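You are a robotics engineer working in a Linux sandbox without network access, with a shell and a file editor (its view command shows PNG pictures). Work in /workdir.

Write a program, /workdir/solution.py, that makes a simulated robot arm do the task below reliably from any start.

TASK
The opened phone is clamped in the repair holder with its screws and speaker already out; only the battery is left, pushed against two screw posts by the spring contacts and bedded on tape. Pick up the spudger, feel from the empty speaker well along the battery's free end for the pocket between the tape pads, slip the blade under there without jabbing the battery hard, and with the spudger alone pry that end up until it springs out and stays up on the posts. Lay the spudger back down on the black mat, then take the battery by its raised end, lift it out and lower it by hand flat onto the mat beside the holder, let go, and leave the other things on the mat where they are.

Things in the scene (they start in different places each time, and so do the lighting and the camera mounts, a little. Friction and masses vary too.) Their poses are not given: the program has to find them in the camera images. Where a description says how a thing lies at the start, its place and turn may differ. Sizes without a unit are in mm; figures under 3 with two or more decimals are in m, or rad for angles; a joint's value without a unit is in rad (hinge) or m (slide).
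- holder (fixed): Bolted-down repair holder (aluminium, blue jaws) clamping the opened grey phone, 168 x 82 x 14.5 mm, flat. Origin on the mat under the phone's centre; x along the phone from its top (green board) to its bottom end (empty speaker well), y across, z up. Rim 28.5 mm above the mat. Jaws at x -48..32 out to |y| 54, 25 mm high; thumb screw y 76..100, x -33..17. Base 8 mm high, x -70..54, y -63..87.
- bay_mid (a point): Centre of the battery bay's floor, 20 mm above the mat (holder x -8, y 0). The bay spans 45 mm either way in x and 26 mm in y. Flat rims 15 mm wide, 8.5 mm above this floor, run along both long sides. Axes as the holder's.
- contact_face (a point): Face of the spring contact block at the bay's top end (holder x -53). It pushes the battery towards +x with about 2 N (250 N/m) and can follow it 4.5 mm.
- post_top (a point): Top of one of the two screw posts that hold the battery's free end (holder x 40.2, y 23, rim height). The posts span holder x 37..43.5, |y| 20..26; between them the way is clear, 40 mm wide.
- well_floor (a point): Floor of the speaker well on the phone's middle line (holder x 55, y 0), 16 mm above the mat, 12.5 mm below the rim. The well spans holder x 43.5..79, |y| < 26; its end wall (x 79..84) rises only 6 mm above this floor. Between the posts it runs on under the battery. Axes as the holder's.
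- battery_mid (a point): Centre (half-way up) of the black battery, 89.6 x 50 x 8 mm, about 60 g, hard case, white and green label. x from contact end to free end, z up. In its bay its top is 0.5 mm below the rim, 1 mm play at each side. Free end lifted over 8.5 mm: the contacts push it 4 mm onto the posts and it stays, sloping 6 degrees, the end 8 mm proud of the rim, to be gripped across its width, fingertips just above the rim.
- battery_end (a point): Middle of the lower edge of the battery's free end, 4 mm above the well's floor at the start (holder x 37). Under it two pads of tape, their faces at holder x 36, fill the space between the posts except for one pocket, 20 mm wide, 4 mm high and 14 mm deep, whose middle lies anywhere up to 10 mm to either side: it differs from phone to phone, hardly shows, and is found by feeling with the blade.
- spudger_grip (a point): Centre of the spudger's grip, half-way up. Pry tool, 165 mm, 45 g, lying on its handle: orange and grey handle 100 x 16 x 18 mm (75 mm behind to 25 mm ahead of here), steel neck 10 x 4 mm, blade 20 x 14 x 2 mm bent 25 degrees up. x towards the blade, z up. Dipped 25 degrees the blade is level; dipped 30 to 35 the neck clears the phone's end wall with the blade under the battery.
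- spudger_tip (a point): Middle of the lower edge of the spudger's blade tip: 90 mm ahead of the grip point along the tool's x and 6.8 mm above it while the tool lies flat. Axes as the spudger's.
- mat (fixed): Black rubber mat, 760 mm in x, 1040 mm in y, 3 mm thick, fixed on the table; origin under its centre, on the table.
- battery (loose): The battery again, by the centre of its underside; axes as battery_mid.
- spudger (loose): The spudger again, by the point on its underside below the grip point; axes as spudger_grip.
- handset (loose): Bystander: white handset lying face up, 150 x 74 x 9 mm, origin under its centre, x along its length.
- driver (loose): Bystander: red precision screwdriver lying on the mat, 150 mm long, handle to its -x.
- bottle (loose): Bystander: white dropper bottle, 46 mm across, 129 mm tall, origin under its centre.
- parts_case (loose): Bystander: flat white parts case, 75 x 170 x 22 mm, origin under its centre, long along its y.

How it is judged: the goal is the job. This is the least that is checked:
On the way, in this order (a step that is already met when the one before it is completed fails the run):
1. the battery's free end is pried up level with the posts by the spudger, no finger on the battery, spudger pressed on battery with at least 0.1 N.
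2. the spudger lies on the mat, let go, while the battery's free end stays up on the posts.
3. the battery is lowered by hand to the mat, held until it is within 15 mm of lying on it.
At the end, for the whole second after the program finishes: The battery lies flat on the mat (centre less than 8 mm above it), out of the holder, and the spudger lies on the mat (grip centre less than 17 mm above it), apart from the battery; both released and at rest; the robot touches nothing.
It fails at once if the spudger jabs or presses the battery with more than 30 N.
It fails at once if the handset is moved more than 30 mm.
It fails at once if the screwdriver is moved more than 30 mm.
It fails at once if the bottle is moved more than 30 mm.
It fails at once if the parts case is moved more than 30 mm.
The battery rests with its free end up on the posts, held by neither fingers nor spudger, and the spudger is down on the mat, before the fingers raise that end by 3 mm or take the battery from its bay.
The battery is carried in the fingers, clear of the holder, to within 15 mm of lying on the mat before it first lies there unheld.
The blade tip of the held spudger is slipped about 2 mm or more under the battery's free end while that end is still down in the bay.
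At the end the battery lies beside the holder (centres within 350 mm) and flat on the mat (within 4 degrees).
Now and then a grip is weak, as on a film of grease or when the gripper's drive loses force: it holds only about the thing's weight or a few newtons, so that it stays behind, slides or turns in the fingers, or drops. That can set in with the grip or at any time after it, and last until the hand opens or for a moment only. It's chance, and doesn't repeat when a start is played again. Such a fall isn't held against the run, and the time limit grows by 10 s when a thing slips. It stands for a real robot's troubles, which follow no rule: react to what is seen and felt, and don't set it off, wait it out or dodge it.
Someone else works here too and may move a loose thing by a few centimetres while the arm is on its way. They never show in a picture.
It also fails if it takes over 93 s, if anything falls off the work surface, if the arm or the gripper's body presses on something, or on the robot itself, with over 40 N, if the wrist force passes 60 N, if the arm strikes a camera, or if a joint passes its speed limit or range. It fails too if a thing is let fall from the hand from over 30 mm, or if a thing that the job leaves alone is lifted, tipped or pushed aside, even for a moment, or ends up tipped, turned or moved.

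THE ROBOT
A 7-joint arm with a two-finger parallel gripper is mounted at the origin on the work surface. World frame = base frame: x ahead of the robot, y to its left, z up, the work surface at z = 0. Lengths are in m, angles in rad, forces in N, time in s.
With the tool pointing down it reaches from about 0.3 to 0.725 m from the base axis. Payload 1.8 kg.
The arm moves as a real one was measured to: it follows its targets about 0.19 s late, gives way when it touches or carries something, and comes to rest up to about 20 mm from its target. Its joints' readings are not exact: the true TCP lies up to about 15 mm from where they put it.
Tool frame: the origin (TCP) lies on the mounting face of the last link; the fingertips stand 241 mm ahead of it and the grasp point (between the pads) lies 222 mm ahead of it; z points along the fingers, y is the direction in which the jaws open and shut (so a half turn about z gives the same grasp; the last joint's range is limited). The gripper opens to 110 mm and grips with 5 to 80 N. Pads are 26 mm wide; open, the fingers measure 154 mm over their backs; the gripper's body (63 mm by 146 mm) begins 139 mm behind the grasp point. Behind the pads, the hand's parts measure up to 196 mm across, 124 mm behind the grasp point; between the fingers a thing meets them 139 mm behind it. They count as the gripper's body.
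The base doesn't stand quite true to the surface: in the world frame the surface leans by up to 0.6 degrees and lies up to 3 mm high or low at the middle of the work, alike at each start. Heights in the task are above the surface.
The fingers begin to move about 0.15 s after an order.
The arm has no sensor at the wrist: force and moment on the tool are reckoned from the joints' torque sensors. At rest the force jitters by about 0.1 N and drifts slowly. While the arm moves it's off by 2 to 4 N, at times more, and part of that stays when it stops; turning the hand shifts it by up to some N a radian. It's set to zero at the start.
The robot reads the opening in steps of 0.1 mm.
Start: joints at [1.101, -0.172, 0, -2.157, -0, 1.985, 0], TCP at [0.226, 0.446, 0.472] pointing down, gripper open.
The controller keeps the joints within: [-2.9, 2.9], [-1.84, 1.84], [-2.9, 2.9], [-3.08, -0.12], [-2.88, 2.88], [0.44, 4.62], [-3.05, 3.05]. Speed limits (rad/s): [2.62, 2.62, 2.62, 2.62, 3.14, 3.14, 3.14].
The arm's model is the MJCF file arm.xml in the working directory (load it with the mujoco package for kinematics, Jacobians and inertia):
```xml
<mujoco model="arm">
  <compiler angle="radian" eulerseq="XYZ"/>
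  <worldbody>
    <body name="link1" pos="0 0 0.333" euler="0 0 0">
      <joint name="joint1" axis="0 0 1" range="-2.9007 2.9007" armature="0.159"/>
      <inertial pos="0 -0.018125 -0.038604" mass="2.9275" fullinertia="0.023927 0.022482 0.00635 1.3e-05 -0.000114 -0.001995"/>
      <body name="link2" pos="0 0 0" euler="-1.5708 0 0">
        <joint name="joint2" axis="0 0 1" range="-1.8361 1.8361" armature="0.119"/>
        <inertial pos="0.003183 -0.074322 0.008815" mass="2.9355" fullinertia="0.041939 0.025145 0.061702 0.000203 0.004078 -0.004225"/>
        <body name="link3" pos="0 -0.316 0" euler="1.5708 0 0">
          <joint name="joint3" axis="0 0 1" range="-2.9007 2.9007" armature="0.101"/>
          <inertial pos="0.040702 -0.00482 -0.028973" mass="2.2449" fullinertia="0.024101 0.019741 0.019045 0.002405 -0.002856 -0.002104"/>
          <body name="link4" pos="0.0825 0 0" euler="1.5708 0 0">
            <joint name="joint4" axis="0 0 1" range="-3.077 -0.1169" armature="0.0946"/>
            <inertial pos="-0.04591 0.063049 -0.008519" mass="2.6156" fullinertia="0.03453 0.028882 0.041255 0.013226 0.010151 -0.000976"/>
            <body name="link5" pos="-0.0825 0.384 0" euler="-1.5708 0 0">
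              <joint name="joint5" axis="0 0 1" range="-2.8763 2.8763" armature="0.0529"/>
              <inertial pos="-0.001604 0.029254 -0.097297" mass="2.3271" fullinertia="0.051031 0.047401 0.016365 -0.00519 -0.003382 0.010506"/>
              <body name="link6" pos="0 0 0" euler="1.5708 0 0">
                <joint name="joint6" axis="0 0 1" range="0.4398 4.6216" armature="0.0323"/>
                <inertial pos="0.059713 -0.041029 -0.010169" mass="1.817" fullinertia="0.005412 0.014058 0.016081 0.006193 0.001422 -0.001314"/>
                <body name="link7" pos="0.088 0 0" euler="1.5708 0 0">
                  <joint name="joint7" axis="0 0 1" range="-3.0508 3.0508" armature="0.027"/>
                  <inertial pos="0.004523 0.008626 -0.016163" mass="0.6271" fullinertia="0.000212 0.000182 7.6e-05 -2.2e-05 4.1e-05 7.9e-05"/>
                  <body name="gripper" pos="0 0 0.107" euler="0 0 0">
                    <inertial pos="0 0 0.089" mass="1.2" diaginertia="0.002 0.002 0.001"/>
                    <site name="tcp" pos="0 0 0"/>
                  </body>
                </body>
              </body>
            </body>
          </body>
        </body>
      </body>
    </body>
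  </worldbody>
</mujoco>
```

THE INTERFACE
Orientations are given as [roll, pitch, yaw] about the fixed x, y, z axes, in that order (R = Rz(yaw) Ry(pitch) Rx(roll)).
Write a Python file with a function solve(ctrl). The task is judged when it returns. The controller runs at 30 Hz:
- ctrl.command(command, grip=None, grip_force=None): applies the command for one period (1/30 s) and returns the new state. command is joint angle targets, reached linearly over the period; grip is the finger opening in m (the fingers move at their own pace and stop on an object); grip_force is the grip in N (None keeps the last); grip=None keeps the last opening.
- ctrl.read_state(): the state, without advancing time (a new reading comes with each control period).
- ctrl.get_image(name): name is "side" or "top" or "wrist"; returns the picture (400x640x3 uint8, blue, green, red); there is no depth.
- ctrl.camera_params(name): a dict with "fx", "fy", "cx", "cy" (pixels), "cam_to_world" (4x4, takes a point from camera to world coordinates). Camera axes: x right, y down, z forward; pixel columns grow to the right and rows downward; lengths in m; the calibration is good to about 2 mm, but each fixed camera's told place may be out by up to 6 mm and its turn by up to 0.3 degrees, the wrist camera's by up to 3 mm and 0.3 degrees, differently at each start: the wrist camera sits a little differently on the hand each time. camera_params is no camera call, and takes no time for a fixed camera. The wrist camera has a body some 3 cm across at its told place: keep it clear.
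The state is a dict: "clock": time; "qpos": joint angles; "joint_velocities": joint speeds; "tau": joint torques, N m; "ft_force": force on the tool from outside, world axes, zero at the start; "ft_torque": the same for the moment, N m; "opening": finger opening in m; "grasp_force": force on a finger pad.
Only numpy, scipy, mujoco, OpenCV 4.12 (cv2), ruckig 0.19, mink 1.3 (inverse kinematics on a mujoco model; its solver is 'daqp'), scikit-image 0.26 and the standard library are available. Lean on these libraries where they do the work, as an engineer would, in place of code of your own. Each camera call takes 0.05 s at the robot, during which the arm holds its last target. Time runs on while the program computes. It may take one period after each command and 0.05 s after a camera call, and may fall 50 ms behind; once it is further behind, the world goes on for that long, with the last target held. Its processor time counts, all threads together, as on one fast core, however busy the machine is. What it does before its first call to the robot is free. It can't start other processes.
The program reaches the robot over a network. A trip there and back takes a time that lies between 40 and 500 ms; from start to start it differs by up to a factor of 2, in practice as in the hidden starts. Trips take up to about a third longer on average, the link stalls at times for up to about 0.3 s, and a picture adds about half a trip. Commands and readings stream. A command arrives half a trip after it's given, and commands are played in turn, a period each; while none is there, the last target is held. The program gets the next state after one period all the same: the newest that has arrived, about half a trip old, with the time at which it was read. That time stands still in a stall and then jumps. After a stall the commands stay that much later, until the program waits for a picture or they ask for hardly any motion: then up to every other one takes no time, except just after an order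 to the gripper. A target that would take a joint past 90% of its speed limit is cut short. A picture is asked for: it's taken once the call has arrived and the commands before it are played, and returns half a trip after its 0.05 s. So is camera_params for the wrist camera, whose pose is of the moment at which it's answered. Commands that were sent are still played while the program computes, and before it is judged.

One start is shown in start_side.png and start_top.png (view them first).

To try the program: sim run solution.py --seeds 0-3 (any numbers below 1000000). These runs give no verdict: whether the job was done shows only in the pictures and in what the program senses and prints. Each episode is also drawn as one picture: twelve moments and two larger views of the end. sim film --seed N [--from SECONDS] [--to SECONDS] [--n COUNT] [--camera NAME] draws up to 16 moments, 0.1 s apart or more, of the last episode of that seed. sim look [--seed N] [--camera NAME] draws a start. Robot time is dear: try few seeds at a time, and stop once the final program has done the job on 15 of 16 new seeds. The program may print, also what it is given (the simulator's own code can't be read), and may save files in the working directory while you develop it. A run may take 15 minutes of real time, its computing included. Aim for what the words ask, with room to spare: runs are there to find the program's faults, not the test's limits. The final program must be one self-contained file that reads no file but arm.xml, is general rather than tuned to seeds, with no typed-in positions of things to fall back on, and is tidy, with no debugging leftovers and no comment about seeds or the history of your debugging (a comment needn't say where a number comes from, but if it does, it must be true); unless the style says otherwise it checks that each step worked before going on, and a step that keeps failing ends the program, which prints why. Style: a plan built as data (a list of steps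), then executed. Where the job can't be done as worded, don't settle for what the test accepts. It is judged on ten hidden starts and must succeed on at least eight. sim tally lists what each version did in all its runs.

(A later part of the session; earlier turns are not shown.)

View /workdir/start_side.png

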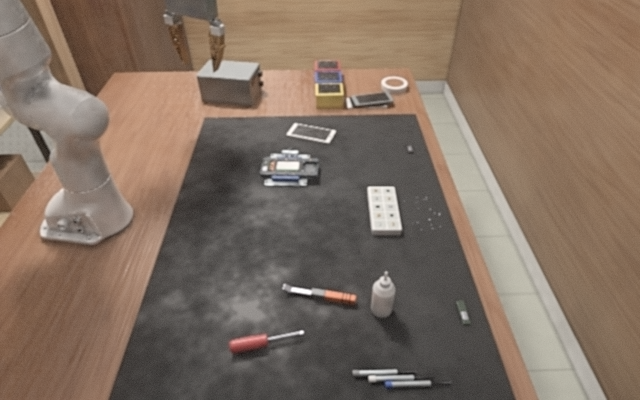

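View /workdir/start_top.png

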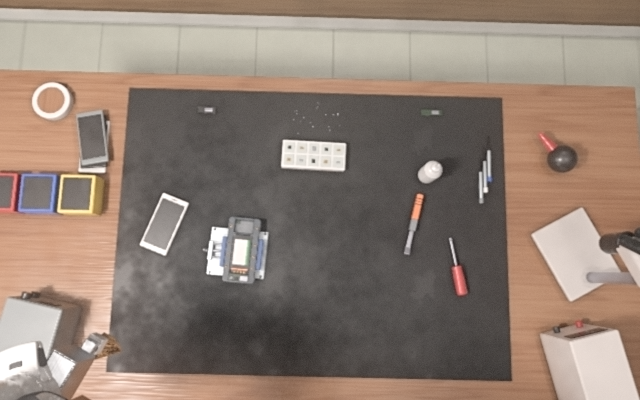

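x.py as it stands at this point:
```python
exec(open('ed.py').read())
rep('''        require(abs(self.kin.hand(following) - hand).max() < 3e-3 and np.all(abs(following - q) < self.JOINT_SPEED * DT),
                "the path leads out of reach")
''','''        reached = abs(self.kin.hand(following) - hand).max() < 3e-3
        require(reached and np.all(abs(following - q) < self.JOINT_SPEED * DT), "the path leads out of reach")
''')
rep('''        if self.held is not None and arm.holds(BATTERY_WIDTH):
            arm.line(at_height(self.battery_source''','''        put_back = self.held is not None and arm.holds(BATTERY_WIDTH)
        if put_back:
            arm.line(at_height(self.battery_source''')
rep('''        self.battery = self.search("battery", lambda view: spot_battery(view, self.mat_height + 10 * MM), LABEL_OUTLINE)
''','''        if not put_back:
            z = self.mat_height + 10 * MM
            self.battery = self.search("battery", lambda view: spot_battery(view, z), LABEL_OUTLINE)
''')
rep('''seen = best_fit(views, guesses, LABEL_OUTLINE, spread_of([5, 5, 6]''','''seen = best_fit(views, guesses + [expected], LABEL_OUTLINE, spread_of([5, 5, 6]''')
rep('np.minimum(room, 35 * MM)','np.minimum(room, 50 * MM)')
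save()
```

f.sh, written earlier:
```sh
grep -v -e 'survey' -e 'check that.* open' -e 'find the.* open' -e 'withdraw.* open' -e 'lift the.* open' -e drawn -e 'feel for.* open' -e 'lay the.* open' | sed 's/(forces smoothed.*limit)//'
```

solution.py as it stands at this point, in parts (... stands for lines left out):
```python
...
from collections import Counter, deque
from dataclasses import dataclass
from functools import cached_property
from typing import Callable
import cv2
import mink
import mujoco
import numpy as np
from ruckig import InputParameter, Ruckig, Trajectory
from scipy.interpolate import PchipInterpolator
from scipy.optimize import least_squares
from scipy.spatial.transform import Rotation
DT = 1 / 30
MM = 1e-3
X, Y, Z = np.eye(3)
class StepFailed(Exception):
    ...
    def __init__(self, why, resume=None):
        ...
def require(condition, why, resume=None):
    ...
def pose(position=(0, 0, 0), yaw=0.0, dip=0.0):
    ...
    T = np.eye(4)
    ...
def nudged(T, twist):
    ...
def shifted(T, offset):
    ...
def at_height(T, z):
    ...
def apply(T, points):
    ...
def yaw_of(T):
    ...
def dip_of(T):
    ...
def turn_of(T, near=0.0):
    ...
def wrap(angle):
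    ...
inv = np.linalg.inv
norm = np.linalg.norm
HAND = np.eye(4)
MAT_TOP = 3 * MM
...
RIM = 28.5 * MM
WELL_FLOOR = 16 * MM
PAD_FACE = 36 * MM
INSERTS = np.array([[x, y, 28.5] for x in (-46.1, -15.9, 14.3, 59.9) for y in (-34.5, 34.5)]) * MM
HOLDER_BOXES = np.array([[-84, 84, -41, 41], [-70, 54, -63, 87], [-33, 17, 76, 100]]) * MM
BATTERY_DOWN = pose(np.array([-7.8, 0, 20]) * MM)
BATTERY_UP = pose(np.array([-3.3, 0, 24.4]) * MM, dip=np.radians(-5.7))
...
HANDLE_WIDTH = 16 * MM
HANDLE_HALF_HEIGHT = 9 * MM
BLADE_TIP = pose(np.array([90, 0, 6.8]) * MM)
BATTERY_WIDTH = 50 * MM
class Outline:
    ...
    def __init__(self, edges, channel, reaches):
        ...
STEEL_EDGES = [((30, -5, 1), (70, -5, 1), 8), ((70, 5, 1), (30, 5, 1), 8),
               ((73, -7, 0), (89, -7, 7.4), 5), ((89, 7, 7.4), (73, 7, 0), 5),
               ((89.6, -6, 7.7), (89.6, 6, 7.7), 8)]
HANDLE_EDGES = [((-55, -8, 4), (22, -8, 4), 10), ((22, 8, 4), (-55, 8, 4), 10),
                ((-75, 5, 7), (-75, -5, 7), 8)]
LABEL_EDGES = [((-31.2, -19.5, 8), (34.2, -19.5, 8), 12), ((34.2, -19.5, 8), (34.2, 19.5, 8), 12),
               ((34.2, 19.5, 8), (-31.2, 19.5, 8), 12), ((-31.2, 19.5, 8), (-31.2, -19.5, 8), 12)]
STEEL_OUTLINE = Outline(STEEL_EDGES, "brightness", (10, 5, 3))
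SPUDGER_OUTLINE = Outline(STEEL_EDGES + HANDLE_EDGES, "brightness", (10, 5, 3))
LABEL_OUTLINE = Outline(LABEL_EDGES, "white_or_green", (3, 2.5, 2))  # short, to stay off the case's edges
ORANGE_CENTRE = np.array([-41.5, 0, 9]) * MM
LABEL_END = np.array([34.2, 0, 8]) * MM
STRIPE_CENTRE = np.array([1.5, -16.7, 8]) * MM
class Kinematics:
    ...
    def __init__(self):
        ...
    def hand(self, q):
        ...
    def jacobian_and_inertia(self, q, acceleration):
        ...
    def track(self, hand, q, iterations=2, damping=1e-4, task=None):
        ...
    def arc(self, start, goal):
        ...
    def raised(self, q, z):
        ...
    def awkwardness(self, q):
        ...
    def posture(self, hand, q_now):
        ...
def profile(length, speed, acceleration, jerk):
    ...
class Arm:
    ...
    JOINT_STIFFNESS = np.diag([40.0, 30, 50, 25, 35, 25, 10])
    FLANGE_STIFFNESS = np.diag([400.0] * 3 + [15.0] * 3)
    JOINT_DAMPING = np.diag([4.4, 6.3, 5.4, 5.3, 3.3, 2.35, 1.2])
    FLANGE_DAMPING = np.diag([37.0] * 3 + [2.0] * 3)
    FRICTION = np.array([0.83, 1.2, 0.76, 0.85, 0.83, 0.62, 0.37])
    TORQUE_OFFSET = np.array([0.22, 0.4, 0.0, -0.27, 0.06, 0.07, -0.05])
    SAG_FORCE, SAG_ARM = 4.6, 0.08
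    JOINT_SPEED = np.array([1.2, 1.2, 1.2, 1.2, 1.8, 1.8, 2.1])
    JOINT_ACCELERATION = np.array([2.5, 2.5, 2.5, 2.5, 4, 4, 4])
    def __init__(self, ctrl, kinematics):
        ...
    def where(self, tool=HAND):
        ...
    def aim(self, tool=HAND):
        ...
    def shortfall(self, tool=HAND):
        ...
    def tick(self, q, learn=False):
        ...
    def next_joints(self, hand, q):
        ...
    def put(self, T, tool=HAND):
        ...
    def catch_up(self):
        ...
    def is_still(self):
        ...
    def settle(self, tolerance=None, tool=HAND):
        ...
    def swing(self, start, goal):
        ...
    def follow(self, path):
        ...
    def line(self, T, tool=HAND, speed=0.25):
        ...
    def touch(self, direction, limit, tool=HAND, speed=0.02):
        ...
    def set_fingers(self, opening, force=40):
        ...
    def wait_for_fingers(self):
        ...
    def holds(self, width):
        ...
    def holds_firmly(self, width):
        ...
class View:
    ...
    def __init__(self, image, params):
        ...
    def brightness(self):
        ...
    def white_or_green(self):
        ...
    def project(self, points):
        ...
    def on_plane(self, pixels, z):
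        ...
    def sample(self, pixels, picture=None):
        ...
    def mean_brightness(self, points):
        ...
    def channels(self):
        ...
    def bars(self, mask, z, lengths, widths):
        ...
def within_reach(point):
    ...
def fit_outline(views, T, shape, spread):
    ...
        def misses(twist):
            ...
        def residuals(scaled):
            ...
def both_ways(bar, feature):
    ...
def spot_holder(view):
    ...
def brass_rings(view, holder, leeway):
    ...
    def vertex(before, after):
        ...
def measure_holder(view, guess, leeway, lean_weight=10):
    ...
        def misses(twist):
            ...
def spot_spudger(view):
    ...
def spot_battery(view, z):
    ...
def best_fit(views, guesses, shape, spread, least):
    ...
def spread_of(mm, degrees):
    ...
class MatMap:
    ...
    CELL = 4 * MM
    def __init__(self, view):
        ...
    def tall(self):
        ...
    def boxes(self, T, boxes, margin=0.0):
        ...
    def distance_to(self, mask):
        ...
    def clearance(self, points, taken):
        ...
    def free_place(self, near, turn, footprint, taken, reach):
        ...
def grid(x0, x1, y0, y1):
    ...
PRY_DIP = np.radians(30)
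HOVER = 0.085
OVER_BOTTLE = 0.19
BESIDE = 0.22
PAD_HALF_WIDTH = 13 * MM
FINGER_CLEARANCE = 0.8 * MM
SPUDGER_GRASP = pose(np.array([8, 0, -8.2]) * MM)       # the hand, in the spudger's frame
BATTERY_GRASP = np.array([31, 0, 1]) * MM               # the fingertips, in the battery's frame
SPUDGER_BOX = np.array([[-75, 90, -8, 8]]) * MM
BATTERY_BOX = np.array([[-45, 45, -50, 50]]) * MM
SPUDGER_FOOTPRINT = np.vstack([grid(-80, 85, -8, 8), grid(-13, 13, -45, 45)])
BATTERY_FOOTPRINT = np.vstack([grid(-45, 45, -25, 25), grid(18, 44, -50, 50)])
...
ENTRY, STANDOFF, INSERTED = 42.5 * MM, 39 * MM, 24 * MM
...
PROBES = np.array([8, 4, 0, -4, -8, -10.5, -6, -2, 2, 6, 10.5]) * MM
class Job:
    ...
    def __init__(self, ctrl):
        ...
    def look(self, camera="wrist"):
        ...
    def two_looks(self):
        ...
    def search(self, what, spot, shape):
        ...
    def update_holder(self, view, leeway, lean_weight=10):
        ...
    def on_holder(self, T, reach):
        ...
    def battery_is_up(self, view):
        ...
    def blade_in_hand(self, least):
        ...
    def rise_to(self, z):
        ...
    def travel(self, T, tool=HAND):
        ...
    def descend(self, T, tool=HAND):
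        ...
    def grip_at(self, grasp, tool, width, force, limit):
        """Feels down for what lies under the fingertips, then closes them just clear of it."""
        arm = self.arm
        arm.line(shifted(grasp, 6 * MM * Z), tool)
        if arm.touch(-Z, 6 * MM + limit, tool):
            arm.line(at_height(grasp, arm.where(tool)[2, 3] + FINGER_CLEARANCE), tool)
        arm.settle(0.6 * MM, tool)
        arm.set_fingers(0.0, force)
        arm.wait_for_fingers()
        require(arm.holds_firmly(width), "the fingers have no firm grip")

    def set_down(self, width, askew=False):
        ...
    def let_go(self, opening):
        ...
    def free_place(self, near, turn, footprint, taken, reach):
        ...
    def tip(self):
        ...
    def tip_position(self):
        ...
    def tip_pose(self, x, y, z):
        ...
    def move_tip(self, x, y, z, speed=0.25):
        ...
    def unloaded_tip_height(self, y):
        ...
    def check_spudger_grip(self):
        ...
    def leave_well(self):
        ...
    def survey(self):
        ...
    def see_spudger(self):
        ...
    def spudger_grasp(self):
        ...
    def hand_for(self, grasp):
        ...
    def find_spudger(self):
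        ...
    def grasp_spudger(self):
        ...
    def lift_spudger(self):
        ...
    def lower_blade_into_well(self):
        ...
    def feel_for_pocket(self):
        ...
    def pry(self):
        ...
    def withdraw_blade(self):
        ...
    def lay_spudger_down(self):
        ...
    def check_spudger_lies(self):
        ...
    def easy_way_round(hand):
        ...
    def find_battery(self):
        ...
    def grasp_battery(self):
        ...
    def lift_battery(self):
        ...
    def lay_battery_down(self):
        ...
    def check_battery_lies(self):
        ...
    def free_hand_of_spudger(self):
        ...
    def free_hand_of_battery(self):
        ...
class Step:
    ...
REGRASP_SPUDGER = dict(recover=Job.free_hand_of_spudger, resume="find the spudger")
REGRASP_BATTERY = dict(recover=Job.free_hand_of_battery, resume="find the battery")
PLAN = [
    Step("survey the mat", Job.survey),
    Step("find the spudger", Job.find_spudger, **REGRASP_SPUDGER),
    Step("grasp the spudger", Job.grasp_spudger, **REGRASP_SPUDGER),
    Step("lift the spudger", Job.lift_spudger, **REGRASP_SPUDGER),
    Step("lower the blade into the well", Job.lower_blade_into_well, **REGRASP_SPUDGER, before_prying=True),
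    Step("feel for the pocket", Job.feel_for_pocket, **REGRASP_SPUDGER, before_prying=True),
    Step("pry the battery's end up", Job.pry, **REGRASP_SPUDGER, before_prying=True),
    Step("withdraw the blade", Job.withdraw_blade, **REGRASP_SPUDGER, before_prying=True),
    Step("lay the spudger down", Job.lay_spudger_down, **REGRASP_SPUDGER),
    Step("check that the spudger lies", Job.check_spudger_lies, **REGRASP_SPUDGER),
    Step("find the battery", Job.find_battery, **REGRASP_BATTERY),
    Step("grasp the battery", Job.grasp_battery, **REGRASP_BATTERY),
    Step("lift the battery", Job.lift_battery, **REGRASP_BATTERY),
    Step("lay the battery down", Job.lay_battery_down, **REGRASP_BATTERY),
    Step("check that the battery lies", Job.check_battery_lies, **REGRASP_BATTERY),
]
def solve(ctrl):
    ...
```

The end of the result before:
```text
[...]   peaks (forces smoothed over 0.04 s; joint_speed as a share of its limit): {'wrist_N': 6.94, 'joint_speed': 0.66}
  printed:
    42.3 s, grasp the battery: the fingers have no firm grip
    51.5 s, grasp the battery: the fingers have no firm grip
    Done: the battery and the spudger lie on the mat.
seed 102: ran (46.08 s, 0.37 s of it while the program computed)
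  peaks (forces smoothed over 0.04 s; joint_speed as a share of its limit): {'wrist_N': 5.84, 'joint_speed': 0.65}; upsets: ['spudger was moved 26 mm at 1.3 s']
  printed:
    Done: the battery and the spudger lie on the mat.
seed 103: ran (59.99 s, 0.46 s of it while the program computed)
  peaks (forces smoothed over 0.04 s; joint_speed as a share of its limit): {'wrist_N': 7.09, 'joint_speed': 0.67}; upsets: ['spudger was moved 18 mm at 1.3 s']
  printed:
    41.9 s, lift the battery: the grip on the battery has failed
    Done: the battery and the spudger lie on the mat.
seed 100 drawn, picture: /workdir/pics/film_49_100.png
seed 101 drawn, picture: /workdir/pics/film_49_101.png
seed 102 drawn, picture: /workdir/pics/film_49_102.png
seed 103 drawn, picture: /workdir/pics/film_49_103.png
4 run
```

```bash
cd /workdir; python - <<'E'
import pickle,numpy as np
from solution import *
log,imgs=pickle.load(open('d/r_8798.pkl','rb'))
k=Kinematics()
for l in log[::2]:
    if 35.3<l['clock']<38.3 or 46.3<l['clock']<49.5:
        print(f"{l['clock']:.2f} {l['tag'][:10]} open {l['opening']*1e3:.1f} gf {l['grasp_force']:.1f}",np.round((inv(l['holder'])@k.hand(l['qpos']))[:3,3]*1e3,1),np.round(l['ft_force'],1))
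E
sim film --seed 101 --from 39 --to 63 --n 16 --camera wrist
```

```text
35.34 grasp the  open 68.0 gf 0.0 [28.2 -0.8 34.6] [-2.6  0.5  0.2]
35.40 grasp the  open 68.0 gf 0.0 [28.2 -0.8 34.3] [-2.6  0.6  0.2]
35.48 grasp the  open 68.0 gf 0.0 [28.1 -0.9 33.9] [-2.8  0.9  0.2]
35.49 grasp the  open 68.0 gf 0.0 [28.1 -0.9 33.8] [-2.7  0.7  0.2]
35.61 grasp the  open 68.0 gf 0.0 [28.  -0.9 33.5] [-2.8  0.8  0.7]
35.67 grasp the  open 68.0 gf 0.0 [28.  -0.9 33.4] [-2.8  0.7  0.6]
35.73 grasp the  open 68.0 gf 0.0 [28.  -0.9 33.3] [-2.9  0.7  0.6]
35.81 grasp the  open 68.0 gf 0.0 [28.  -0.8 33.3] [-2.6  0.6  0.6]
35.87 grasp the  open 68.0 gf 0.0 [27.9 -0.8 33.2] [-2.4  1.   0.5]
35.94 grasp the  open 68.0 gf 0.0 [27.9 -0.7 33.1] [-2.1  0.5  0.6]
36.01 grasp the  open 68.0 gf 0.0 [27.8 -0.6 32.9] [-2.4  0.8  0.4]
36.08 grasp the  open 68.0 gf 0.0 [27.8 -0.6 32.8] [-2.5  0.7  0.6]
36.13 grasp the  open 68.0 gf 0.0 [27.8 -0.6 32.7] [-2.6  0.5  0.8]
36.20 grasp the  open 68.0 gf 0.0 [27.8 -0.6 32.7] [-2.8  0.2  0.7]
36.27 grasp the  open 68.0 gf 0.0 [27.8 -0.5 32.7] [-2.6  0.1  1. ]
36.33 grasp the  open 63.2 gf 0.0 [27.8 -0.5 32.7] [-2.5  0.1  0.9]
36.41 grasp the  open 47.0 gf 30.0 [27.8 -0.5 32.7] [-2.5  0.5  1.3]
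36.52 grasp the  open 47.0 gf 30.0 [27.8 -0.5 32.7] [-2.4  0.5  1.3]
36.59 grasp the  open 45.2 gf 22.7 [27.8 -0.6 32.7] [-2.4  0.3  1.3]
36.66 grasp the  open 45.6 gf 21.1 [27.8 -0.6 32.7] [-2.4  0.4  1.2]
36.73 grasp the  open 45.6 gf 21.0 [27.8 -0.6 32.7] [-2.5  0.3  1.3]
36.79 lift the b open 45.6 gf 21.0 [27.8 -0.6 32.7] [-2.4  0.4  1.3]
36.86 lift the b open 45.6 gf 21.0 [27.8 -0.5 32.7] [-2.4  0.4  1.2]
36.92 lift the b open 45.6 gf 21.0 [27.8 -0.6 32.7] [-2.4  0.4  1.2]
36.99 lift the b open 45.6 gf 21.0 [27.9 -0.5 33.1] [-2.1  0.9 -0.2]
37.06 lift the b open 45.6 gf 21.0 [28.5 -0.3 34.9] [-2.   1.4 -1.3]
37.12 lift the b open 45.4 gf 21.0 [29.3 -0.2 37.1] [-1.8  0.7 -2.2]
37.19 lift the b open 43.9 gf 30.0 [30.4  0.  39.6] [-1.8  0.1 -2. ]
37.26 lift the b open 43.9 gf 30.0 [30.9  0.1 40.5] [-2.1  0.  -1.9]
37.32 lift the b open 43.9 gf 30.0 [30.7  0.  40.5] [-2.6  0.1 -2.6]
37.38 lift the b open 43.9 gf 30.0 [30.7 -0.  40.5] [-2.5  0.2 -2.6]
37.46 lift the b open 43.9 gf 30.0 [30.4 -0.1 40.6] [-3.   0.9 -2.7]
37.52 lift the b open 43.9 gf 30.0 [30.1 -0.2 41.2] [-2.7  0.3 -2.1]
37.59 lift the b open 43.9 gf 30.0 [30.3 -0.3 42.4] [-2.1 -0.4 -2.4]
37.66 lift the b open 43.9 gf 30.0 [30.9 -0.4 43.9] [-1.   0.9 -1.3]
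37.73 lift the b open 43.9 gf 30.0 [31.5 -0.5 45.1] [-0.   0.1  0.1]
37.78 lift the b open 43.9 gf 30.0 [32.  -0.5 45.8] [-0.4 -0.   0.9]
37.91 lift the b open 43.9 gf 30.0 [32.1 -0.3 45.9] [-1.6  0.9  0.5]
37.98 lift the b open 43.9 gf 30.0 [31.9  0.1 45.9] [-1.4  1.1  0.9]
38.05 lift the b open 43.9 gf 30.0 [31.8  0.3 45.9] [-1.4  0.9  1. ]
38.11 lift the b open 43.9 gf 30.0 [31.8  0.3 45.8] [-0.9  0.9  0.9]
38.18 lift the b open 43.9 gf 30.0 [31.6  0.2 45.7] [-0.4  1.2  0.9]
38.25 lift the b open 43.9 gf 30.0 [31.6  0.  45.6] [-0.3  1.1  1.1]
46.35 grasp the  open 68.0 gf 2.0 [28.9 -0.6 31.1] [-3.4  0.5  5.3]
46.42 grasp the  open 68.0 gf 1.5 [29.  -0.5 31.3] [-3.3  0.2  4.5]
46.49 grasp the  open 68.0 gf 2.0 [28.9 -0.6 31.1] [-3. -0.  5.]
46.56 grasp the  open 68.0 gf 2.0 [28.9 -0.6 31.1] [-2.9  0.1  5. ]
46.62 grasp the  open 68.0 gf 2.0 [28.9 -0.6 31.1] [-2.9  0.   5. ]
46.68 grasp the  open 68.0 gf 1.9 [28.9 -0.5 31.2] [-3.2 -0.   4.6]
46.76 grasp the  open 68.0 gf 0.1 [28.8 -0.6 32.3] [-1.2 -0.3 -0.1]
46.83 grasp the  open 68.0 gf 0.0 [28.8 -0.6 33.5] [-0.4 -0.6  0.2]
46.94 grasp the  open 68.0 gf 0.0 [28.6 -0.7 33.6] [-0.4 -0.8  0.1]
47.01 grasp the  open 68.0 gf 0.0 [28.7 -0.7 33.3] [-0.3 -0.7  0.7]
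47.08 grasp the  open 68.0 gf 0.0 [28.6 -0.7 32.8] [-1.1 -1.1  0.7]
47.14 grasp the  open 68.0 gf 0.0 [28.5 -0.7 32.3] [-1.  -0.8  0.9]
47.21 grasp the  open 68.0 gf 0.3 [28.6 -0.7 32. ] [-1.3 -0.9  1.3]
47.27 grasp the  open 68.0 gf 0.3 [28.6 -0.7 32. ] [-1.5 -0.9  1.5]
47.33 grasp the  open 68.0 gf 0.3 [28.6 -0.7 32. ] [-1.5 -0.9  1.5]
47.41 grasp the  open 68.0 gf 0.3 [28.6 -0.7 32. ] [-1.5 -1.   1.4]
47.48 grasp the  open 68.0 gf 0.3 [28.6 -0.7 32. ] [-1.5 -1.1  1.4]
47.53 grasp the  open 63.2 gf 0.3 [28.6 -0.7 32. ] [-1.6 -1.9  1.2]
47.61 grasp the  open 44.9 gf 30.1 [28.6 -0.7 32. ] [-1.2 -1.1  0.7]
47.73 grasp the  open 44.7 gf 30.0 [28.6 -0.7 32. ] [-1.  -0.9  0.9]
47.78 grasp the  open 44.7 gf 30.0 [28.6 -0.7 32. ] [-1.1 -1.   1. ]
47.86 lift the b open 44.7 gf 30.0 [28.6 -0.7 32. ] [-1.  -1.   0.9]
47.92 lift the b open 44.7 gf 30.0 [28.6 -0.7 32. ] [-1. -1.  1.]
47.99 lift the b open 44.7 gf 30.0 [28.6 -0.7 32.1] [-1.1 -0.9  0.6]
48.06 lift the b open 44.7 gf 30.0 [28.7 -0.7 32.7] [-1.1 -0.5 -0.9]
48.12 lift the b open 44.5 gf 30.0 [29.4 -0.6 34.5] [-1.4 -0.1 -0.6]
48.19 lift the b open 44.5 gf 30.0 [30.5 -0.5 37. ] [-1.8  0.4 -0.3]
48.26 lift the b open 44.5 gf 30.0 [31.4 -0.5 39. ] [-2.2 -0.3 -0.7]
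48.33 lift the b open 44.5 gf 30.0 [31.7 -0.5 39.7] [-2.  -0.2 -0.6]
48.38 lift the b open 44.5 gf 30.0 [31.6 -0.5 39.6] [-2.1 -0.  -0.9]
48.46 lift the b open 44.5 gf 30.0 [31.5 -0.6 39.7] [-2.6  0.2 -1.1]
48.52 lift the b open 44.5 gf 30.0 [31.2 -0.6 39.8] [-3.3 -0.  -1.4]
48.59 lift the b open 44.5 gf 30.0 [30.9 -0.7 40.5] [-4.   1.  -1.2]
48.65 lift the b open 44.5 gf 30.0 [31.  -0.8 41.5] [-2.2  0.3 -0.9]
48.73 lift the b open 44.5 gf 30.0 [31.6 -0.9 43.1] [-1.7  0.4 -0.9]
48.79 lift the b open 44.5 gf 30.0 [32.2 -1.1 44.2] [ 0.3  0.7 -1. ]
48.86 lift the b open 44.5 gf 30.0 [32.8 -1.2 44.9] [ 0.4  0.6 -1.9]
48.92 lift the b open 44.5 gf 30.0 [33.  -1.1 45. ] [-0.4  0.1 -1.6]
49.03 lift the b open 44.5 gf 30.0 [32.6 -0.5 44.9] [-0.6  0.6 -1.4]
49.10 lift the b open 44.5 gf 30.0 [32.5 -0.2 44.9] [-0.8  0.8 -1.4]
49.16 lift the b open 44.5 gf 30.0 [32.4 -0.2 44.9] [-1.   0.4 -1.5]
picture: /workdir/pics/part_1_101.png
```

View /workdir/pics/part_1_101.png

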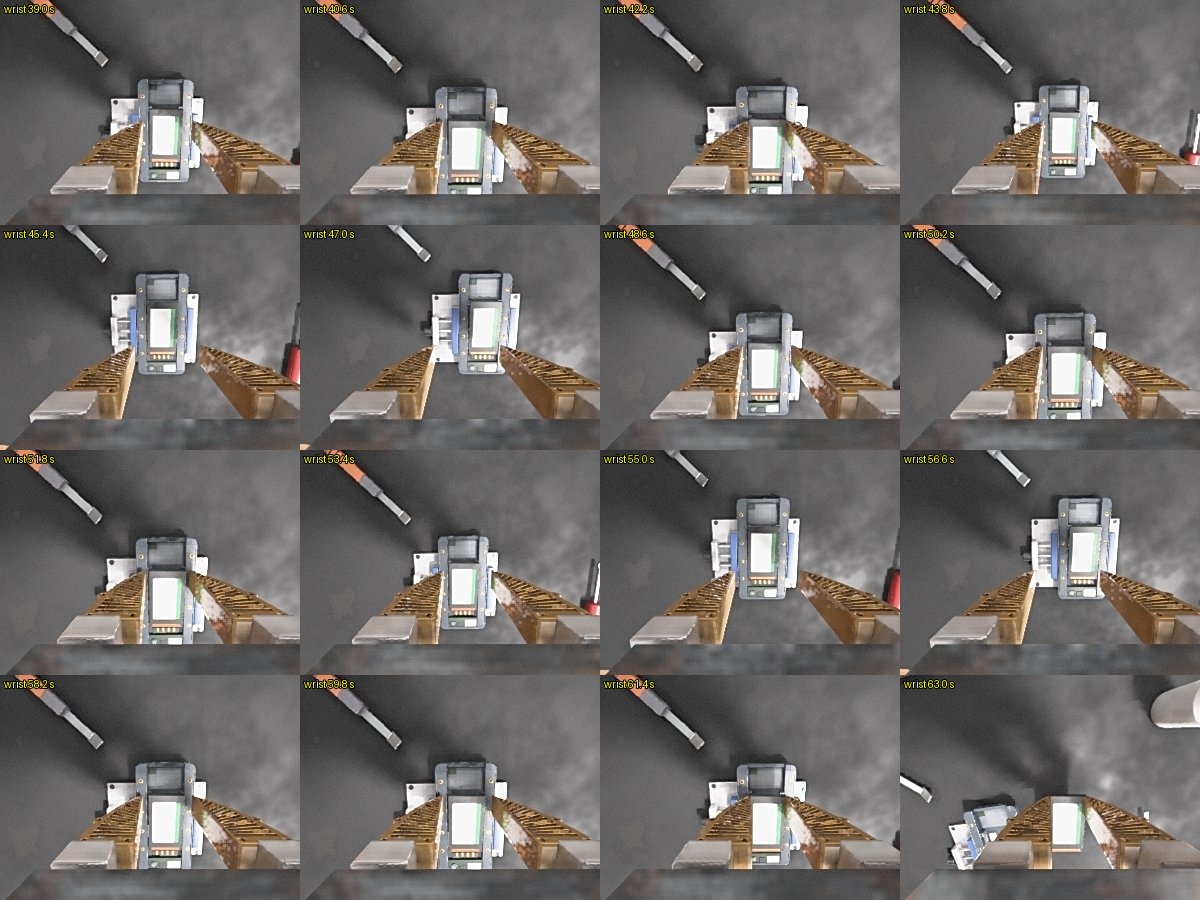

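```bash
cd /workdir; sim run dev.py --seeds 101,103 | bash f.sh
```

```text
seed 101: ran (64.43 s, 0.61 s of it while the program computed)
  peaks : {'wrist_N': 6.79, 'joint_speed': 0.66}
  printed:
      7.2 grasp the spudger open 13.2 gf 80 tip [169.5 110.6  18.3] held [-8.   0.   8.2]
     17.5 lower the blade into the well open 13.2 gf 80 tip [43.6  7.3 15.2] held [-8.1 -1.8  8.8]
          probe [35.8  9.2 18.9]
          probe [35.6  5.  18.9]
          probe [26.  -0.6 14.4]
          probe [22.8 -0.2 15.1]
     25.0 pry the battery's end up open 13.2 gf 80 tip [24.2 -0.7 27.7] held [-8.1 -1.8  8.8]
     42.3 grasp the battery open 49.4 gf 2 
    42.3 s, grasp the battery: the fingers have no firm grip
     51.6 grasp the battery open 47.9 gf 9 
    51.6 s, grasp the battery: the fingers have no firm grip
     60.8 grasp the battery open 47.7 gf 9 
    60.8 s, grasp the battery: the fingers have no firm grip
    Giving up at 'grasp the battery': it failed 3 times
    d/r_5442.pkl
seed 103: ran (49.03 s, 0.39 s of it while the program computed)
  peaks : {'wrist_N': 8.41, 'joint_speed': 0.67}; upsets: ['spudger was moved 18 mm at 1.3 s']
  printed:
      7.6 grasp the spudger open 13.2 gf 80 tip [ 33.  332.9  18.6] held [-8.   0.   8.2]
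     19.2 lower the blade into the well open 13.2 gf 80 tip [45.6  9.2 15.7] held [-7.  -3.   2.7]
          probe [34.8  8.3 17.7]
          probe [25.9  3.6 15.3]
          probe [22.2  3.6 15.3]
     24.7 pry the battery's end up open 13.2 gf 80 tip [25.1  4.  28.5] held [-7.  -3.   2.7]
     40.4 grasp the battery open 47.1 gf 30 tip [85.6  0.  40.1] held [-31.   -3.4  -8.5]
    Done: the battery and the spudger lie on the mat.
    d/r_2123.pkl
2 run
```

```bash
cd /workdir; python - <<'E'
import pickle,numpy as np
from solution import *
log,imgs=pickle.load(open('d/r_5442.pkl','rb'))
k=Kinematics()
for l in log[::3]:
    if 38.8<l['clock']<42.8 or 48.6<l['clock']<52.2:
        H=inv(l['holder'])@k.hand(l['qpos']);R=inv(l['holder'])@k.hand(l['ref'])
        print(f"{l['clock']:.2f} {l['tag'][:10]} open {l['opening']*1e3:.1f} gf {l['grasp_force']:.1f}",np.round(H[:3,3]*1e3,1),np.round(R[:3,3]*1e3,1),np.round(np.degrees(Rotation.from_matrix(H[:3,:3]).as_euler('xyz')),1),np.round(l['ft_force'],1))
for i in imgs:
    if i['holder'] is not None: print(i['tag'],np.round(i['holder'][:3,3]*1e3,1),np.round(np.degrees(Rotation.from_matrix(i['holder'][:3,:3]).as_euler('xyz')),1))
E
sim film --seed 101 --from 41 --to 42.5 --n 4 --camera wrist
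```

```text
38.89 grasp the  open 68.1 gf 0.0 [ 1.1  1.6 67.7] [18.6  1.5 55.6] [0.5 0.1 0.1] [ 0.4 -0.5  1.4]
38.99 grasp the  open 68.0 gf 0.0 [16.   1.6 59.4] [25.8  1.4 51.6] [ 0.2 -0.1  0. ] [ 0.4 -1.  -1.6]
39.09 grasp the  open 68.0 gf 0.0 [26.   1.5 53.4] [27.7  1.4 50.5] [ 0.1 -0.2  0. ] [-0.3 -1.3 -1.5]
39.19 grasp the  open 68.0 gf 0.0 [29.7  1.4 51. ] [27.7  1.4 50.4] [-0.  -0.2 -0. ] [ 0.7 -0.9  0.4]
39.29 grasp the  open 68.0 gf 0.0 [29.9  1.3 51. ] [27.7  1.4 48.5] [-0.  -0.2 -0. ] [-0.1 -0.9  0.5]
39.39 grasp the  open 68.0 gf 0.0 [29.8  1.3 50.7] [27.6  1.5 42.5] [-0.  -0.2 -0. ] [ 0.5 -1.1  1.1]
39.49 grasp the  open 68.0 gf 0.0 [29.5  1.4 47.2] [27.6  1.7 36.5] [-0.  -0.2 -0. ] [ 0.8 -0.4  1.7]
39.59 grasp the  open 68.0 gf 0.0 [29.   1.5 40. ] [27.5  1.7 34.5] [ 0.  -0.2 -0. ] [1.8 0.4 1.7]
39.69 grasp the  open 68.0 gf 0.0 [28.7  1.7 34.6] [27.5  1.7 33.8] [ 0.  -0.1 -0. ] [ 1.5  1.  -0.7]
39.79 grasp the  open 68.0 gf 0.0 [28.7  1.7 34. ] [27.5  1.8 31.8] [ 0.  -0.1 -0. ] [1.8 0.4 0.9]
39.89 grasp the  open 68.0 gf 0.0 [28.8  1.7 32.8] [27.5  1.8 29.8] [ 0.  -0.2 -0. ] [ 1.1 -0.   1.1]
40.00 grasp the  open 68.0 gf 2.5 [28.9  1.7 31. ] [27.4  1.8 27.8] [ 0.  -0.2 -0. ] [0.1 1.  5.6]
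40.09 grasp the  open 68.0 gf 2.6 [28.9  1.7 31. ] [27.4  1.9 25.8] [ 0.  -0.2 -0. ] [-0.2  0.9  6.1]
40.27 grasp the  open 68.0 gf 2.7 [29.   1.6 31. ] [27.4  1.9 25.8] [-0.  -0.2 -0. ] [-0.5  1.   5.8]
40.37 grasp the  open 68.0 gf 0.3 [29.4  1.5 31.4] [27.4  1.9 25.8] [-0.  -0.3 -0.1] [0.8 0.1 0.8]
40.47 grasp the  open 68.0 gf 2.3 [29.4  1.5 31. ] [27.4  1.9 25.8] [-0.  -0.3 -0.1] [-0.2  0.9  4.8]
40.57 grasp the  open 68.0 gf 2.5 [29.4  1.5 31. ] [27.4  1.9 25.8] [-0.  -0.3 -0.1] [-0.4  1.   4.8]
40.67 grasp the  open 68.0 gf 2.5 [29.4  1.5 31. ] [27.4  1.9 27.6] [-0.1 -0.3 -0.1] [-0.4  0.9  4.8]
40.77 grasp the  open 68.0 gf 2.4 [29.4  1.5 31. ] [27.5  1.8 30.9] [-0.1 -0.3 -0.1] [-0.3  0.9  4.4]
40.87 grasp the  open 68.0 gf 0.0 [29.3  1.4 32.4] [27.5  1.8 31.8] [-0.1 -0.3 -0.1] [ 0.9  0.1 -0.9]
41.05 grasp the  open 68.0 gf 0.0 [28.8  1.5 33.9] [27.5  1.8 31.8] [-0.  -0.2 -0.1] [ 2.4  0.3 -1.2]
41.14 grasp the  open 68.0 gf 0.0 [28.7  1.6 33.6] [27.5  1.8 31.8] [-0.  -0.2 -0.1] [ 2.4  0.3 -0.6]
41.25 grasp the  open 68.0 gf 0.0 [28.3  1.7 33. ] [27.5  1.8 31.8] [-0.  -0.1 -0.1] [ 2.1  0.3 -0.1]
41.35 grasp the  open 68.0 gf 0.0 [28.1  1.8 32.6] [27.5  1.8 31.8] [ 0.  -0.1 -0. ] [2.5 0.2 0.3]
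41.45 grasp the  open 68.0 gf 0.0 [28.   1.8 32.4] [27.5  1.8 31.8] [ 0.  -0.1 -0. ] [ 2.6 -0.   0.5]
41.55 grasp the  open 68.0 gf 0.0 [27.9  1.9 32.3] [27.5  1.8 31.8] [ 0.  -0.1 -0. ] [ 2.7 -0.1  0.4]
41.65 grasp the  open 68.0 gf 0.0 [27.9  1.9 32.2] [27.5  1.8 31.8] [ 0.  -0.1 -0. ] [ 2.8 -0.2  0.6]
41.75 grasp the  open 68.0 gf 0.0 [27.8  1.9 32.1] [27.5  1.8 31.8] [ 0. -0. -0.] [ 2.7 -0.   0.7]
41.85 grasp the  open 67.5 gf 0.0 [27.8  1.9 32. ] [27.5  1.8 31.8] [ 0. -0. -0.] [ 3.  -0.2  0.7]
42.02 grasp the  open 47.1 gf 30.0 [27.8  2.2 32. ] [27.5  1.8 31.8] [ 0. -0.  0.] [2.5 0.4 1.2]
42.12 grasp the  open 48.0 gf 6.6 [27.9  2.2 32. ] [27.5  1.8 31.8] [ 0. -0.  0.] [2.1 0.2 0.9]
42.23 grasp the  open 49.4 gf 2.1 [27.9  2.2 32. ] [27.5  1.8 31.8] [ 0. -0.  0.] [2.3 0.3 0.9]
42.33 grasp the  open 49.4 gf 2.0 [27.8  2.2 32. ] [27.5  1.8 31.8] [ 0. -0.  0.] [2.3 0.2 0.8]
42.42 grasp the  open 49.4 gf 2.0 [27.8  2.2 32. ] [27.5  1.8 31.8] [ 0. -0.  0.] [2.3 0.2 0.8]
42.52 grasp the  open 49.4 gf 2.0 [27.8  2.2 32. ] [27.5  1.8 31.8] [ 0. -0.  0.] [2.4 0.2 0.8]
42.62 grasp the  open 61.1 gf 0.0 [27.8  2.2 32. ] [27.5  1.8 31.8] [ 0. -0.  0.] [ 2.5 -0.5  0.7]
48.63 grasp the  open 68.0 gf 0.0 [30.4  0.1 53.3] [29.7  0.2 52.8] [-0.  -0.2 -0.5] [ 1.2  1.4 -0.6]
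48.73 grasp the  open 68.0 gf 0.0 [31.  -0.2 52.8] [29.6  0.2 50.8] [-0.  -0.1 -0.5] [0.4 1.5 1. ]
48.83 grasp the  open 68.0 gf 0.0 [31.  -0.2 52.5] [29.6  0.3 44.8] [-0.  -0.1 -0.5] [0.4 1.7 1.5]
48.93 grasp the  open 68.0 gf 0.0 [30.8 -0.1 49. ] [29.5  0.5 38.8] [-0.  -0.1 -0.6] [2.1 0.9 2.7]
49.03 grasp the  open 68.0 gf 0.0 [30.4  0.3 41.7] [29.5  0.5 36.8] [ 0.  -0.1 -0.6] [1.7 0.6 1.6]
49.13 grasp the  open 68.0 gf 0.0 [30.   0.5 36.2] [29.4  0.5 36.1] [ 0.  -0.  -0.6] [ 2.  -0.5  0.2]
49.23 grasp the  open 68.0 gf 0.0 [30.   0.5 35.6] [29.4  0.6 34.1] [ 0.  -0.  -0.5] [ 2.5 -0.2  1.6]
49.33 grasp the  open 68.0 gf 0.0 [30.2  0.4 34.4] [29.4  0.6 32.1] [ 0.  -0.1 -0.6] [ 1.9 -0.   1.3]
49.43 grasp the  open 68.0 gf 0.0 [30.2  0.5 32.7] [29.4  0.6 30.1] [ 0.  -0.1 -0.6] [ 2.2 -0.1  0.6]
49.53 grasp the  open 68.0 gf 0.9 [30.2  0.5 31. ] [29.3  0.7 28.1] [ 0.  -0.1 -0.6] [2.1 0.3 2.2]
49.63 grasp the  open 68.0 gf 1.8 [30.4  0.4 30.6] [29.3  0.7 26.1] [-0.  -0.1 -0.6] [0.9 0.1 5.5]
49.82 grasp the  open 68.0 gf 2.5 [30.5  0.4 30.4] [29.3  0.7 25.5] [-0.  -0.1 -0.6] [0.9 0.2 6.3]
49.92 grasp the  open 68.0 gf 1.3 [30.8  0.3 30.9] [29.3  0.7 25.5] [-0.1 -0.2 -0.6] [0.1 0.7 3.3]
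50.02 grasp the  open 68.0 gf 2.1 [30.4  0.4 30.5] [29.3  0.7 25.5] [-0.  -0.2 -0.6] [1.3 0.5 4.5]
50.12 grasp the  open 68.0 gf 2.1 [30.5  0.4 30.5] [29.3  0.7 27.3] [-0.1 -0.2 -0.6] [1.2 0.6 4.4]
50.22 grasp the  open 68.0 gf 2.1 [30.5  0.4 30.6] [29.4  0.6 30.5] [-0.1 -0.2 -0.6] [1.1 0.7 4.6]
50.32 grasp the  open 68.0 gf 0.0 [30.3  0.4 31.9] [29.4  0.6 31.5] [-0.  -0.2 -0.6] [ 1.9  0.3 -0.1]
50.49 grasp the  open 68.0 gf 0.0 [30.1  0.4 33.3] [29.4  0.6 31.5] [-0.1 -0.1 -0.6] [1.6 0.5 0.2]
50.59 grasp the  open 68.0 gf 0.0 [29.9  0.5 32.8] [29.4  0.6 31.5] [-0.  -0.1 -0.6] [1.7 0.3 0.2]
50.69 grasp the  open 68.0 gf 0.0 [29.6  0.6 32.1] [29.4  0.6 31.5] [-0.  -0.  -0.6] [2.1 0.5 0. ]
50.79 grasp the  open 68.0 gf 0.0 [29.8  0.6 31.6] [29.4  0.6 31.5] [-0.  -0.1 -0.6] [ 2.  -0.   0.7]
50.89 grasp the  open 68.0 gf 0.2 [29.8  0.6 31.3] [29.4  0.6 31.5] [-0.  -0.1 -0.6] [ 1.8 -0.1  1.3]
50.99 grasp the  open 68.0 gf 0.2 [29.8  0.6 31.3] [29.4  0.6 31.5] [-0.  -0.1 -0.6] [ 1.9 -0.   1.4]
51.09 grasp the  open 68.0 gf 0.2 [29.8  0.6 31.4] [29.4  0.6 31.5] [-0.  -0.1 -0.6] [1.5 0.  1.2]
51.19 grasp the  open 61.2 gf 0.0 [29.9  0.5 31.5] [29.4  0.6 31.5] [-0.  -0.1 -0.6] [ 1.6 -0.3  1. ]
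51.37 grasp the  open 45.1 gf 30.0 [30.1  2.9 31.5] [29.4  0.6 31.5] [ 0.1 -0.  -0.5] [1.6 0.2 0.1]
51.47 grasp the  open 47.6 gf 10.2 [30.1  2.9 31.5] [29.4  0.6 31.5] [ 0.1 -0.  -0.5] [1.5 0.2 0.2]
51.57 grasp the  open 47.9 gf 9.1 [30.   2.5 31.5] [29.4  0.6 31.5] [ 0.1 -0.  -0.5] [1.4 0.3 0.1]
51.67 grasp the  open 47.9 gf 9.1 [29.9  2.1 31.5] [29.4  0.6 31.5] [ 0.1 -0.  -0.6] [ 1.8  1.7 -0. ]
51.77 grasp the  open 47.9 gf 9.1 [29.9  2.1 31.5] [29.4  0.6 31.5] [ 0.1 -0.  -0.6] [1.8 1.8 0.2]
51.87 grasp the  open 48.4 gf 5.3 [29.9  2.1 31.5] [29.4  0.6 31.5] [ 0.1 -0.  -0.6] [1.7 1.6 0.2]
52.04 grasp the  open 65.4 gf 0.1 [29.6  1.3 31.5] [29.4  0.6 31.5] [ 0.1 -0.  -0.6] [0.9 1.2 0.7]
52.14 grasp the  open 65.9 gf 0.1 [29.5  1.  31.5] [29.4  0.6 31.5] [ 0.  -0.  -0.6] [1.1 1.5 0.5]
find the spudger [ 469.7 -131.6    3. ] [0.  0.  5.1]
grasp the spudger [ 469.7 -131.6    3. ] [0.  0.  5.1]
lift the spudger [ 469.7 -131.6    3. ] [0.  0.  5.1]
lower the blade into the well [ 469.7 -131.6    3. ] [0.  0.  5.1]
lower the blade into the well [ 473.9 -141.5    4. ] [-1.8 -0.7  4.4]
pry the battery's end up [ 473.  -139.7    2.9] [-1.8 -0.7  4.4]
withdraw the blade [ 473.  -139.7    2.9] [-1.8 -0.7  4.4]
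lay the spudger down [ 473.  -139.7    2.9] [-1.8 -0.7  4.4]
check that the spudger lies [ 473.  -139.7    2.9] [-1.8 -0.7  4.4]
find the battery [ 473.  -139.7    2.9] [-1.8 -0.7  4.4]
grasp the battery [ 475.8 -142.5    2.3] [-1.2 -0.7  4.4]
find the battery [ 475.8 -142.5    2.3] [-1.2 -0.7  4.4]
find the battery [ 475.8 -142.5    2.3] [-1.2 -0.7  4.4]
grasp the battery [ 475.8 -142.5    2.3] [-1.2 -0.7  4.4]
find the battery [ 475.8 -142.5    2.3] [-1.2 -0.7  4.4]
find the battery [ 475.8 -142.5    2.3] [-1.2 -0.7  4.4]
grasp the battery [ 475.8 -142.5    2.3] [-1.2 -0.7  4.4]
picture: /workdir/pics/part_2_101.png
```

```bash
cd /tmp/bash_jobs.*; grep -h -B1 -A0 "upsets" */stdout | cut -c1-260 | sort | uniq | head -60; echo; for f in $(ls -tr */stdout); do grep -H -e "^seed.*ran" -e "no firm grip" -e "grip on the.*failed" $f | grep -v require | cut -d: -f2- | cut -c1-120; done | grep -B1 -e grip | head -90
```

```bash
ls -d /tmp/bash_jobs.*; ls /tmp/bash_jobs.*/ | head -3; cd /workdir; python - <<'E'
import pickle,glob,numpy as np,os
for f in sorted(glob.glob('d/r_*.pkl'),key=os.path.getmtime):
    log,imgs=pickle.load(open(f,'rb'))
    # grip episodes: run-length of (opening,gf)
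    out=[];cur=None
    for l in log:
        if l['opening']<0.0505 and l['grasp_force']>0.5 and (abs(l['opening']-.05)<.008 or l['opening']<.017):
            key=(round(l['opening']*1e3),round(l['grasp_force']/5)*5)
            if cur is None or abs(key[0]-cur[1][0])>1 or abs(key[1]-cur[1][1])>5: 
                cur=[l['clock'],key,l['tag'][:9]];out.append(cur)
    print(f[4:8],' '.join(f"{t:.1f}{g[:2]}:{k[0]}/{k[1]}" for t,k,g in out)[:330])
E
```

```text
/tmp/bash_jobs.1000
88ef94fd59b0
1367 5.3gr:45/0 7.1gr:13/80 31.4la:14/40 38.7gr:46/40 44.0la:47/10
0967 4.7gr:45/0 6.5gr:13/80 26.3la:14/40 26.5la:15/5 33.2gr:47/40 33.4gr:42/35 33.8gr:46/10 42.9gr:46/20 43.4gr:44/10 52.0gr:44/40 52.5gr:44/10
3331 6.8gr:14/40 6.9gr:13/80 26.4la:14/40 34.5gr:47/35 39.9la:50/0
5133 6.7gr:13/80 26.1la:14/40 26.3la:14/15 33.3gr:49/5 33.4gr:47/30 39.0la:47/40 39.2la:47/20
8747 6.7gr:13/80 29.6la:14/40 29.7la:14/15 38.1gr:49/5 38.1gr:47/30 43.2la:47/40 43.3la:47/20
6981 7.4gr:14/40 7.5gr:13/80 33.0la:14/40 33.2la:14/15 40.8gr:48/10 40.9gr:47/30 43.6la:49/5 52.1gr:47/30 56.7la:47/40 56.8la:47/20
0260 7.5gr:13/80 33.2la:14/40 40.5gr:47/30 55.9la:46/40 56.1la:49/0
8541 7.1gr:14/40 7.2gr:13/80 22.8wi:16/0 34.1gr:14/40 34.2gr:13/80 42.1la:13/90 42.4la:13/80 43.1la:14/40 43.3la:17/5 50.7gr:47/30 55.5la:47/40
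6832 6.3gr:13/80 32.8li:14/40 32.9li:15/5 52.6gr:15/80 54.8li:16/40 67.3gr:15/80 74.3li:16/40
8375 7.0gr:14/40 7.1gr:13/80 28.0la:14/40 35.2gr:47/30 40.2la:47/40 40.4la:50/0
5233 6.5gr:14/40 6.6gr:13/80 28.7la:14/40 36.1gr:47/30 41.8la:47/40 42.0la:48/5
8633 7.5gr:13/80 29.6la:14/40 37.2gr:47/30 42.3la:47/40 42.5la:50/0
7748 6.9gr:14/40 7.0gr:13/80 30.9la:14/40 39.4gr:47/30 44.3la:47/40 44.5la:50/0
1053 6.6gr:13/80 25.8la:14/40 25.9la:14/15 32.6gr:47/30 37.5la:47/40 37.6la:47/20
1738 6.9gr:13/80 35.1la:14/40 35.3la:14/15 44.4gr:47/30 49.7la:47/40 49.9la:47/20
9187 7.2gr:13/80 31.2la:14/40 31.3la:14/15 40.1gr:47/30 44.9la:47/40 45.0la:47/20 54.5gr:47/30 58.0li:47/40 58.2li:48/15 66.5gr:47/30 70.1li:47/40 70.2li:48/15 78.9gr:47/30 83.1la:47/40 83.2la:48/15
5468 6.5gr:14/20 6.5gr:13/80 6.6gr:12/60 6.7gr:14/20 6.7gr:15/5 6.9gr:14/35 13.1gr:12/70 13.2gr:11/80 36.0la:13/40 44.3gr:45/30 47.4li:44/40 47.6li:44/25 55.0gr:42/5 55.1gr:9/0 55.1gr:5/0 55.1gr:2/0 55.6gr:15/0 62.5gr:42/5 62.6gr:9/0 62.6gr:6/0 62.6gr:2/0 63.1gr:7/0 63.1gr:15/0 70.4gr:45/30 75.4la:45/40 75.6la:46/15
5238 6.8gr:13/80 26.7la:14/40 35.2gr:47/30 40.2la:47/40 40.3la:50/0 52.6gr:47/30 56.9la:47/40 57.0la:50/0
6868 6.7gr:13/80 9.5lo:12/45 9.5lo:14/20 15.8lo:11/80 19.4lo:12/40 19.6lo:16/0 25.9gr:11/80 55.0la:12/40 55.1la:16/0 65.0gr:46/30 70.4la:44/40 70.5la:47/10
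5532 7.8gr:13/80 31.0la:14/40 31.2la:15/5 40.0gr:47/30 45.3la:47/40 45.4la:47/20
8798 7.2gr:14/15 7.3gr:13/80 28.2la:14/40 36.4gr:47/30 36.6gr:45/30 36.6gr:45/20 37.1li:44/30 39.5li:43/40 39.7li:47/5 47.6gr:45/30 52.9la:44/40 53.0la:48/5
2123 7.4gr:13/80 31.5la:14/40 40.1gr:48/10 40.2gr:47/30 45.7la:47/40 45.8la:49/5
5442 7.1gr:13/80 33.7la:14/40 33.8la:14/15 42.0gr:47/30 42.1gr:46/20 42.1gr:48/5 42.6gr:50/0 51.3gr:45/30 51.4gr:47/15 51.9gr:48/5 60.5gr:45/30 60.6gr:47/15 61.0gr:48/5
```

```bash
cd /workdir; cat > x.py <<'E'
exec(open('ed.py').read())
rep('''        """Feels down for what lies under the fingertips, then closes them just clear of it."""
''','''        """Feels down for what lies under the fingertips, then closes them just clear of it.

        A grip that feels weak is let go and taken again before anything is lifted.
        """
''')
rep('''        arm.set_fingers(0.0, force)
        arm.wait_for_fingers()
        require(arm.holds_firmly(width), "the fingers have no firm grip")
''','''        for _ in range(4):
            arm.set_fingers(0.0, force)
            arm.wait_for_fingers()
            require(arm.holds(width), "the fingers did not close on the thing")
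            if arm.holds_firmly(width):
                return
            print(f"{arm.state['clock']:.1f} s: weak grip, {arm.state['grasp_force']:.0f} N of {force} N")
            arm.set_fingers(width + 18 * MM)
            arm.wait_for_fingers()
        raise StepFailed("the grip stays weak")
''')
save()
E
python x.py; sim run solution.py --seeds 101,104-106
```

```text
seed 101: ran (50.58 s, 0.38 s of it while the program computed)
  peaks (forces smoothed over 0.04 s; joint_speed as a share of its limit): {'wrist_N': 6.79, 'joint_speed': 0.66}
  printed:
    Done: the battery and the spudger lie on the mat.
seed 104: ran (47.26 s, 0.42 s of it while the program computed)
  peaks (forces smoothed over 0.04 s; joint_speed as a share of its limit): {'wrist_N': 6.2, 'joint_speed': 0.67}
  printed:
    Done: the battery and the spudger lie on the mat.
seed 105: ran (49.98 s, 0.4 s of it while the program computed)
  peaks (forces smoothed over 0.04 s; joint_speed as a share of its limit): {'wrist_N': 6.69, 'joint_speed': 0.65}; upsets: ['spudger was moved 29 mm at 1.5 s']
  printed:
    Done: the battery and the spudger lie on the mat.
seed 106: ran (62.44 s, 0.42 s of it while the program computed)
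  peaks (forces smoothed over 0.04 s; joint_speed as a share of its limit): {'wrist_N': 6.72, 'joint_speed': 0.67}
  printed:
    9.6 s, lift the spudger: the grip on the spudger has failed
    Done: the battery and the spudger lie on the mat.
seed 101 drawn, picture: /workdir/pics/film_55_101.png
seed 104 drawn, picture: /workdir/pics/film_55_104.png
seed 105 drawn, picture: /workdir/pics/film_55_105.png
seed 106 drawn, picture: /workdir/pics/film_55_106.png
4 run
```

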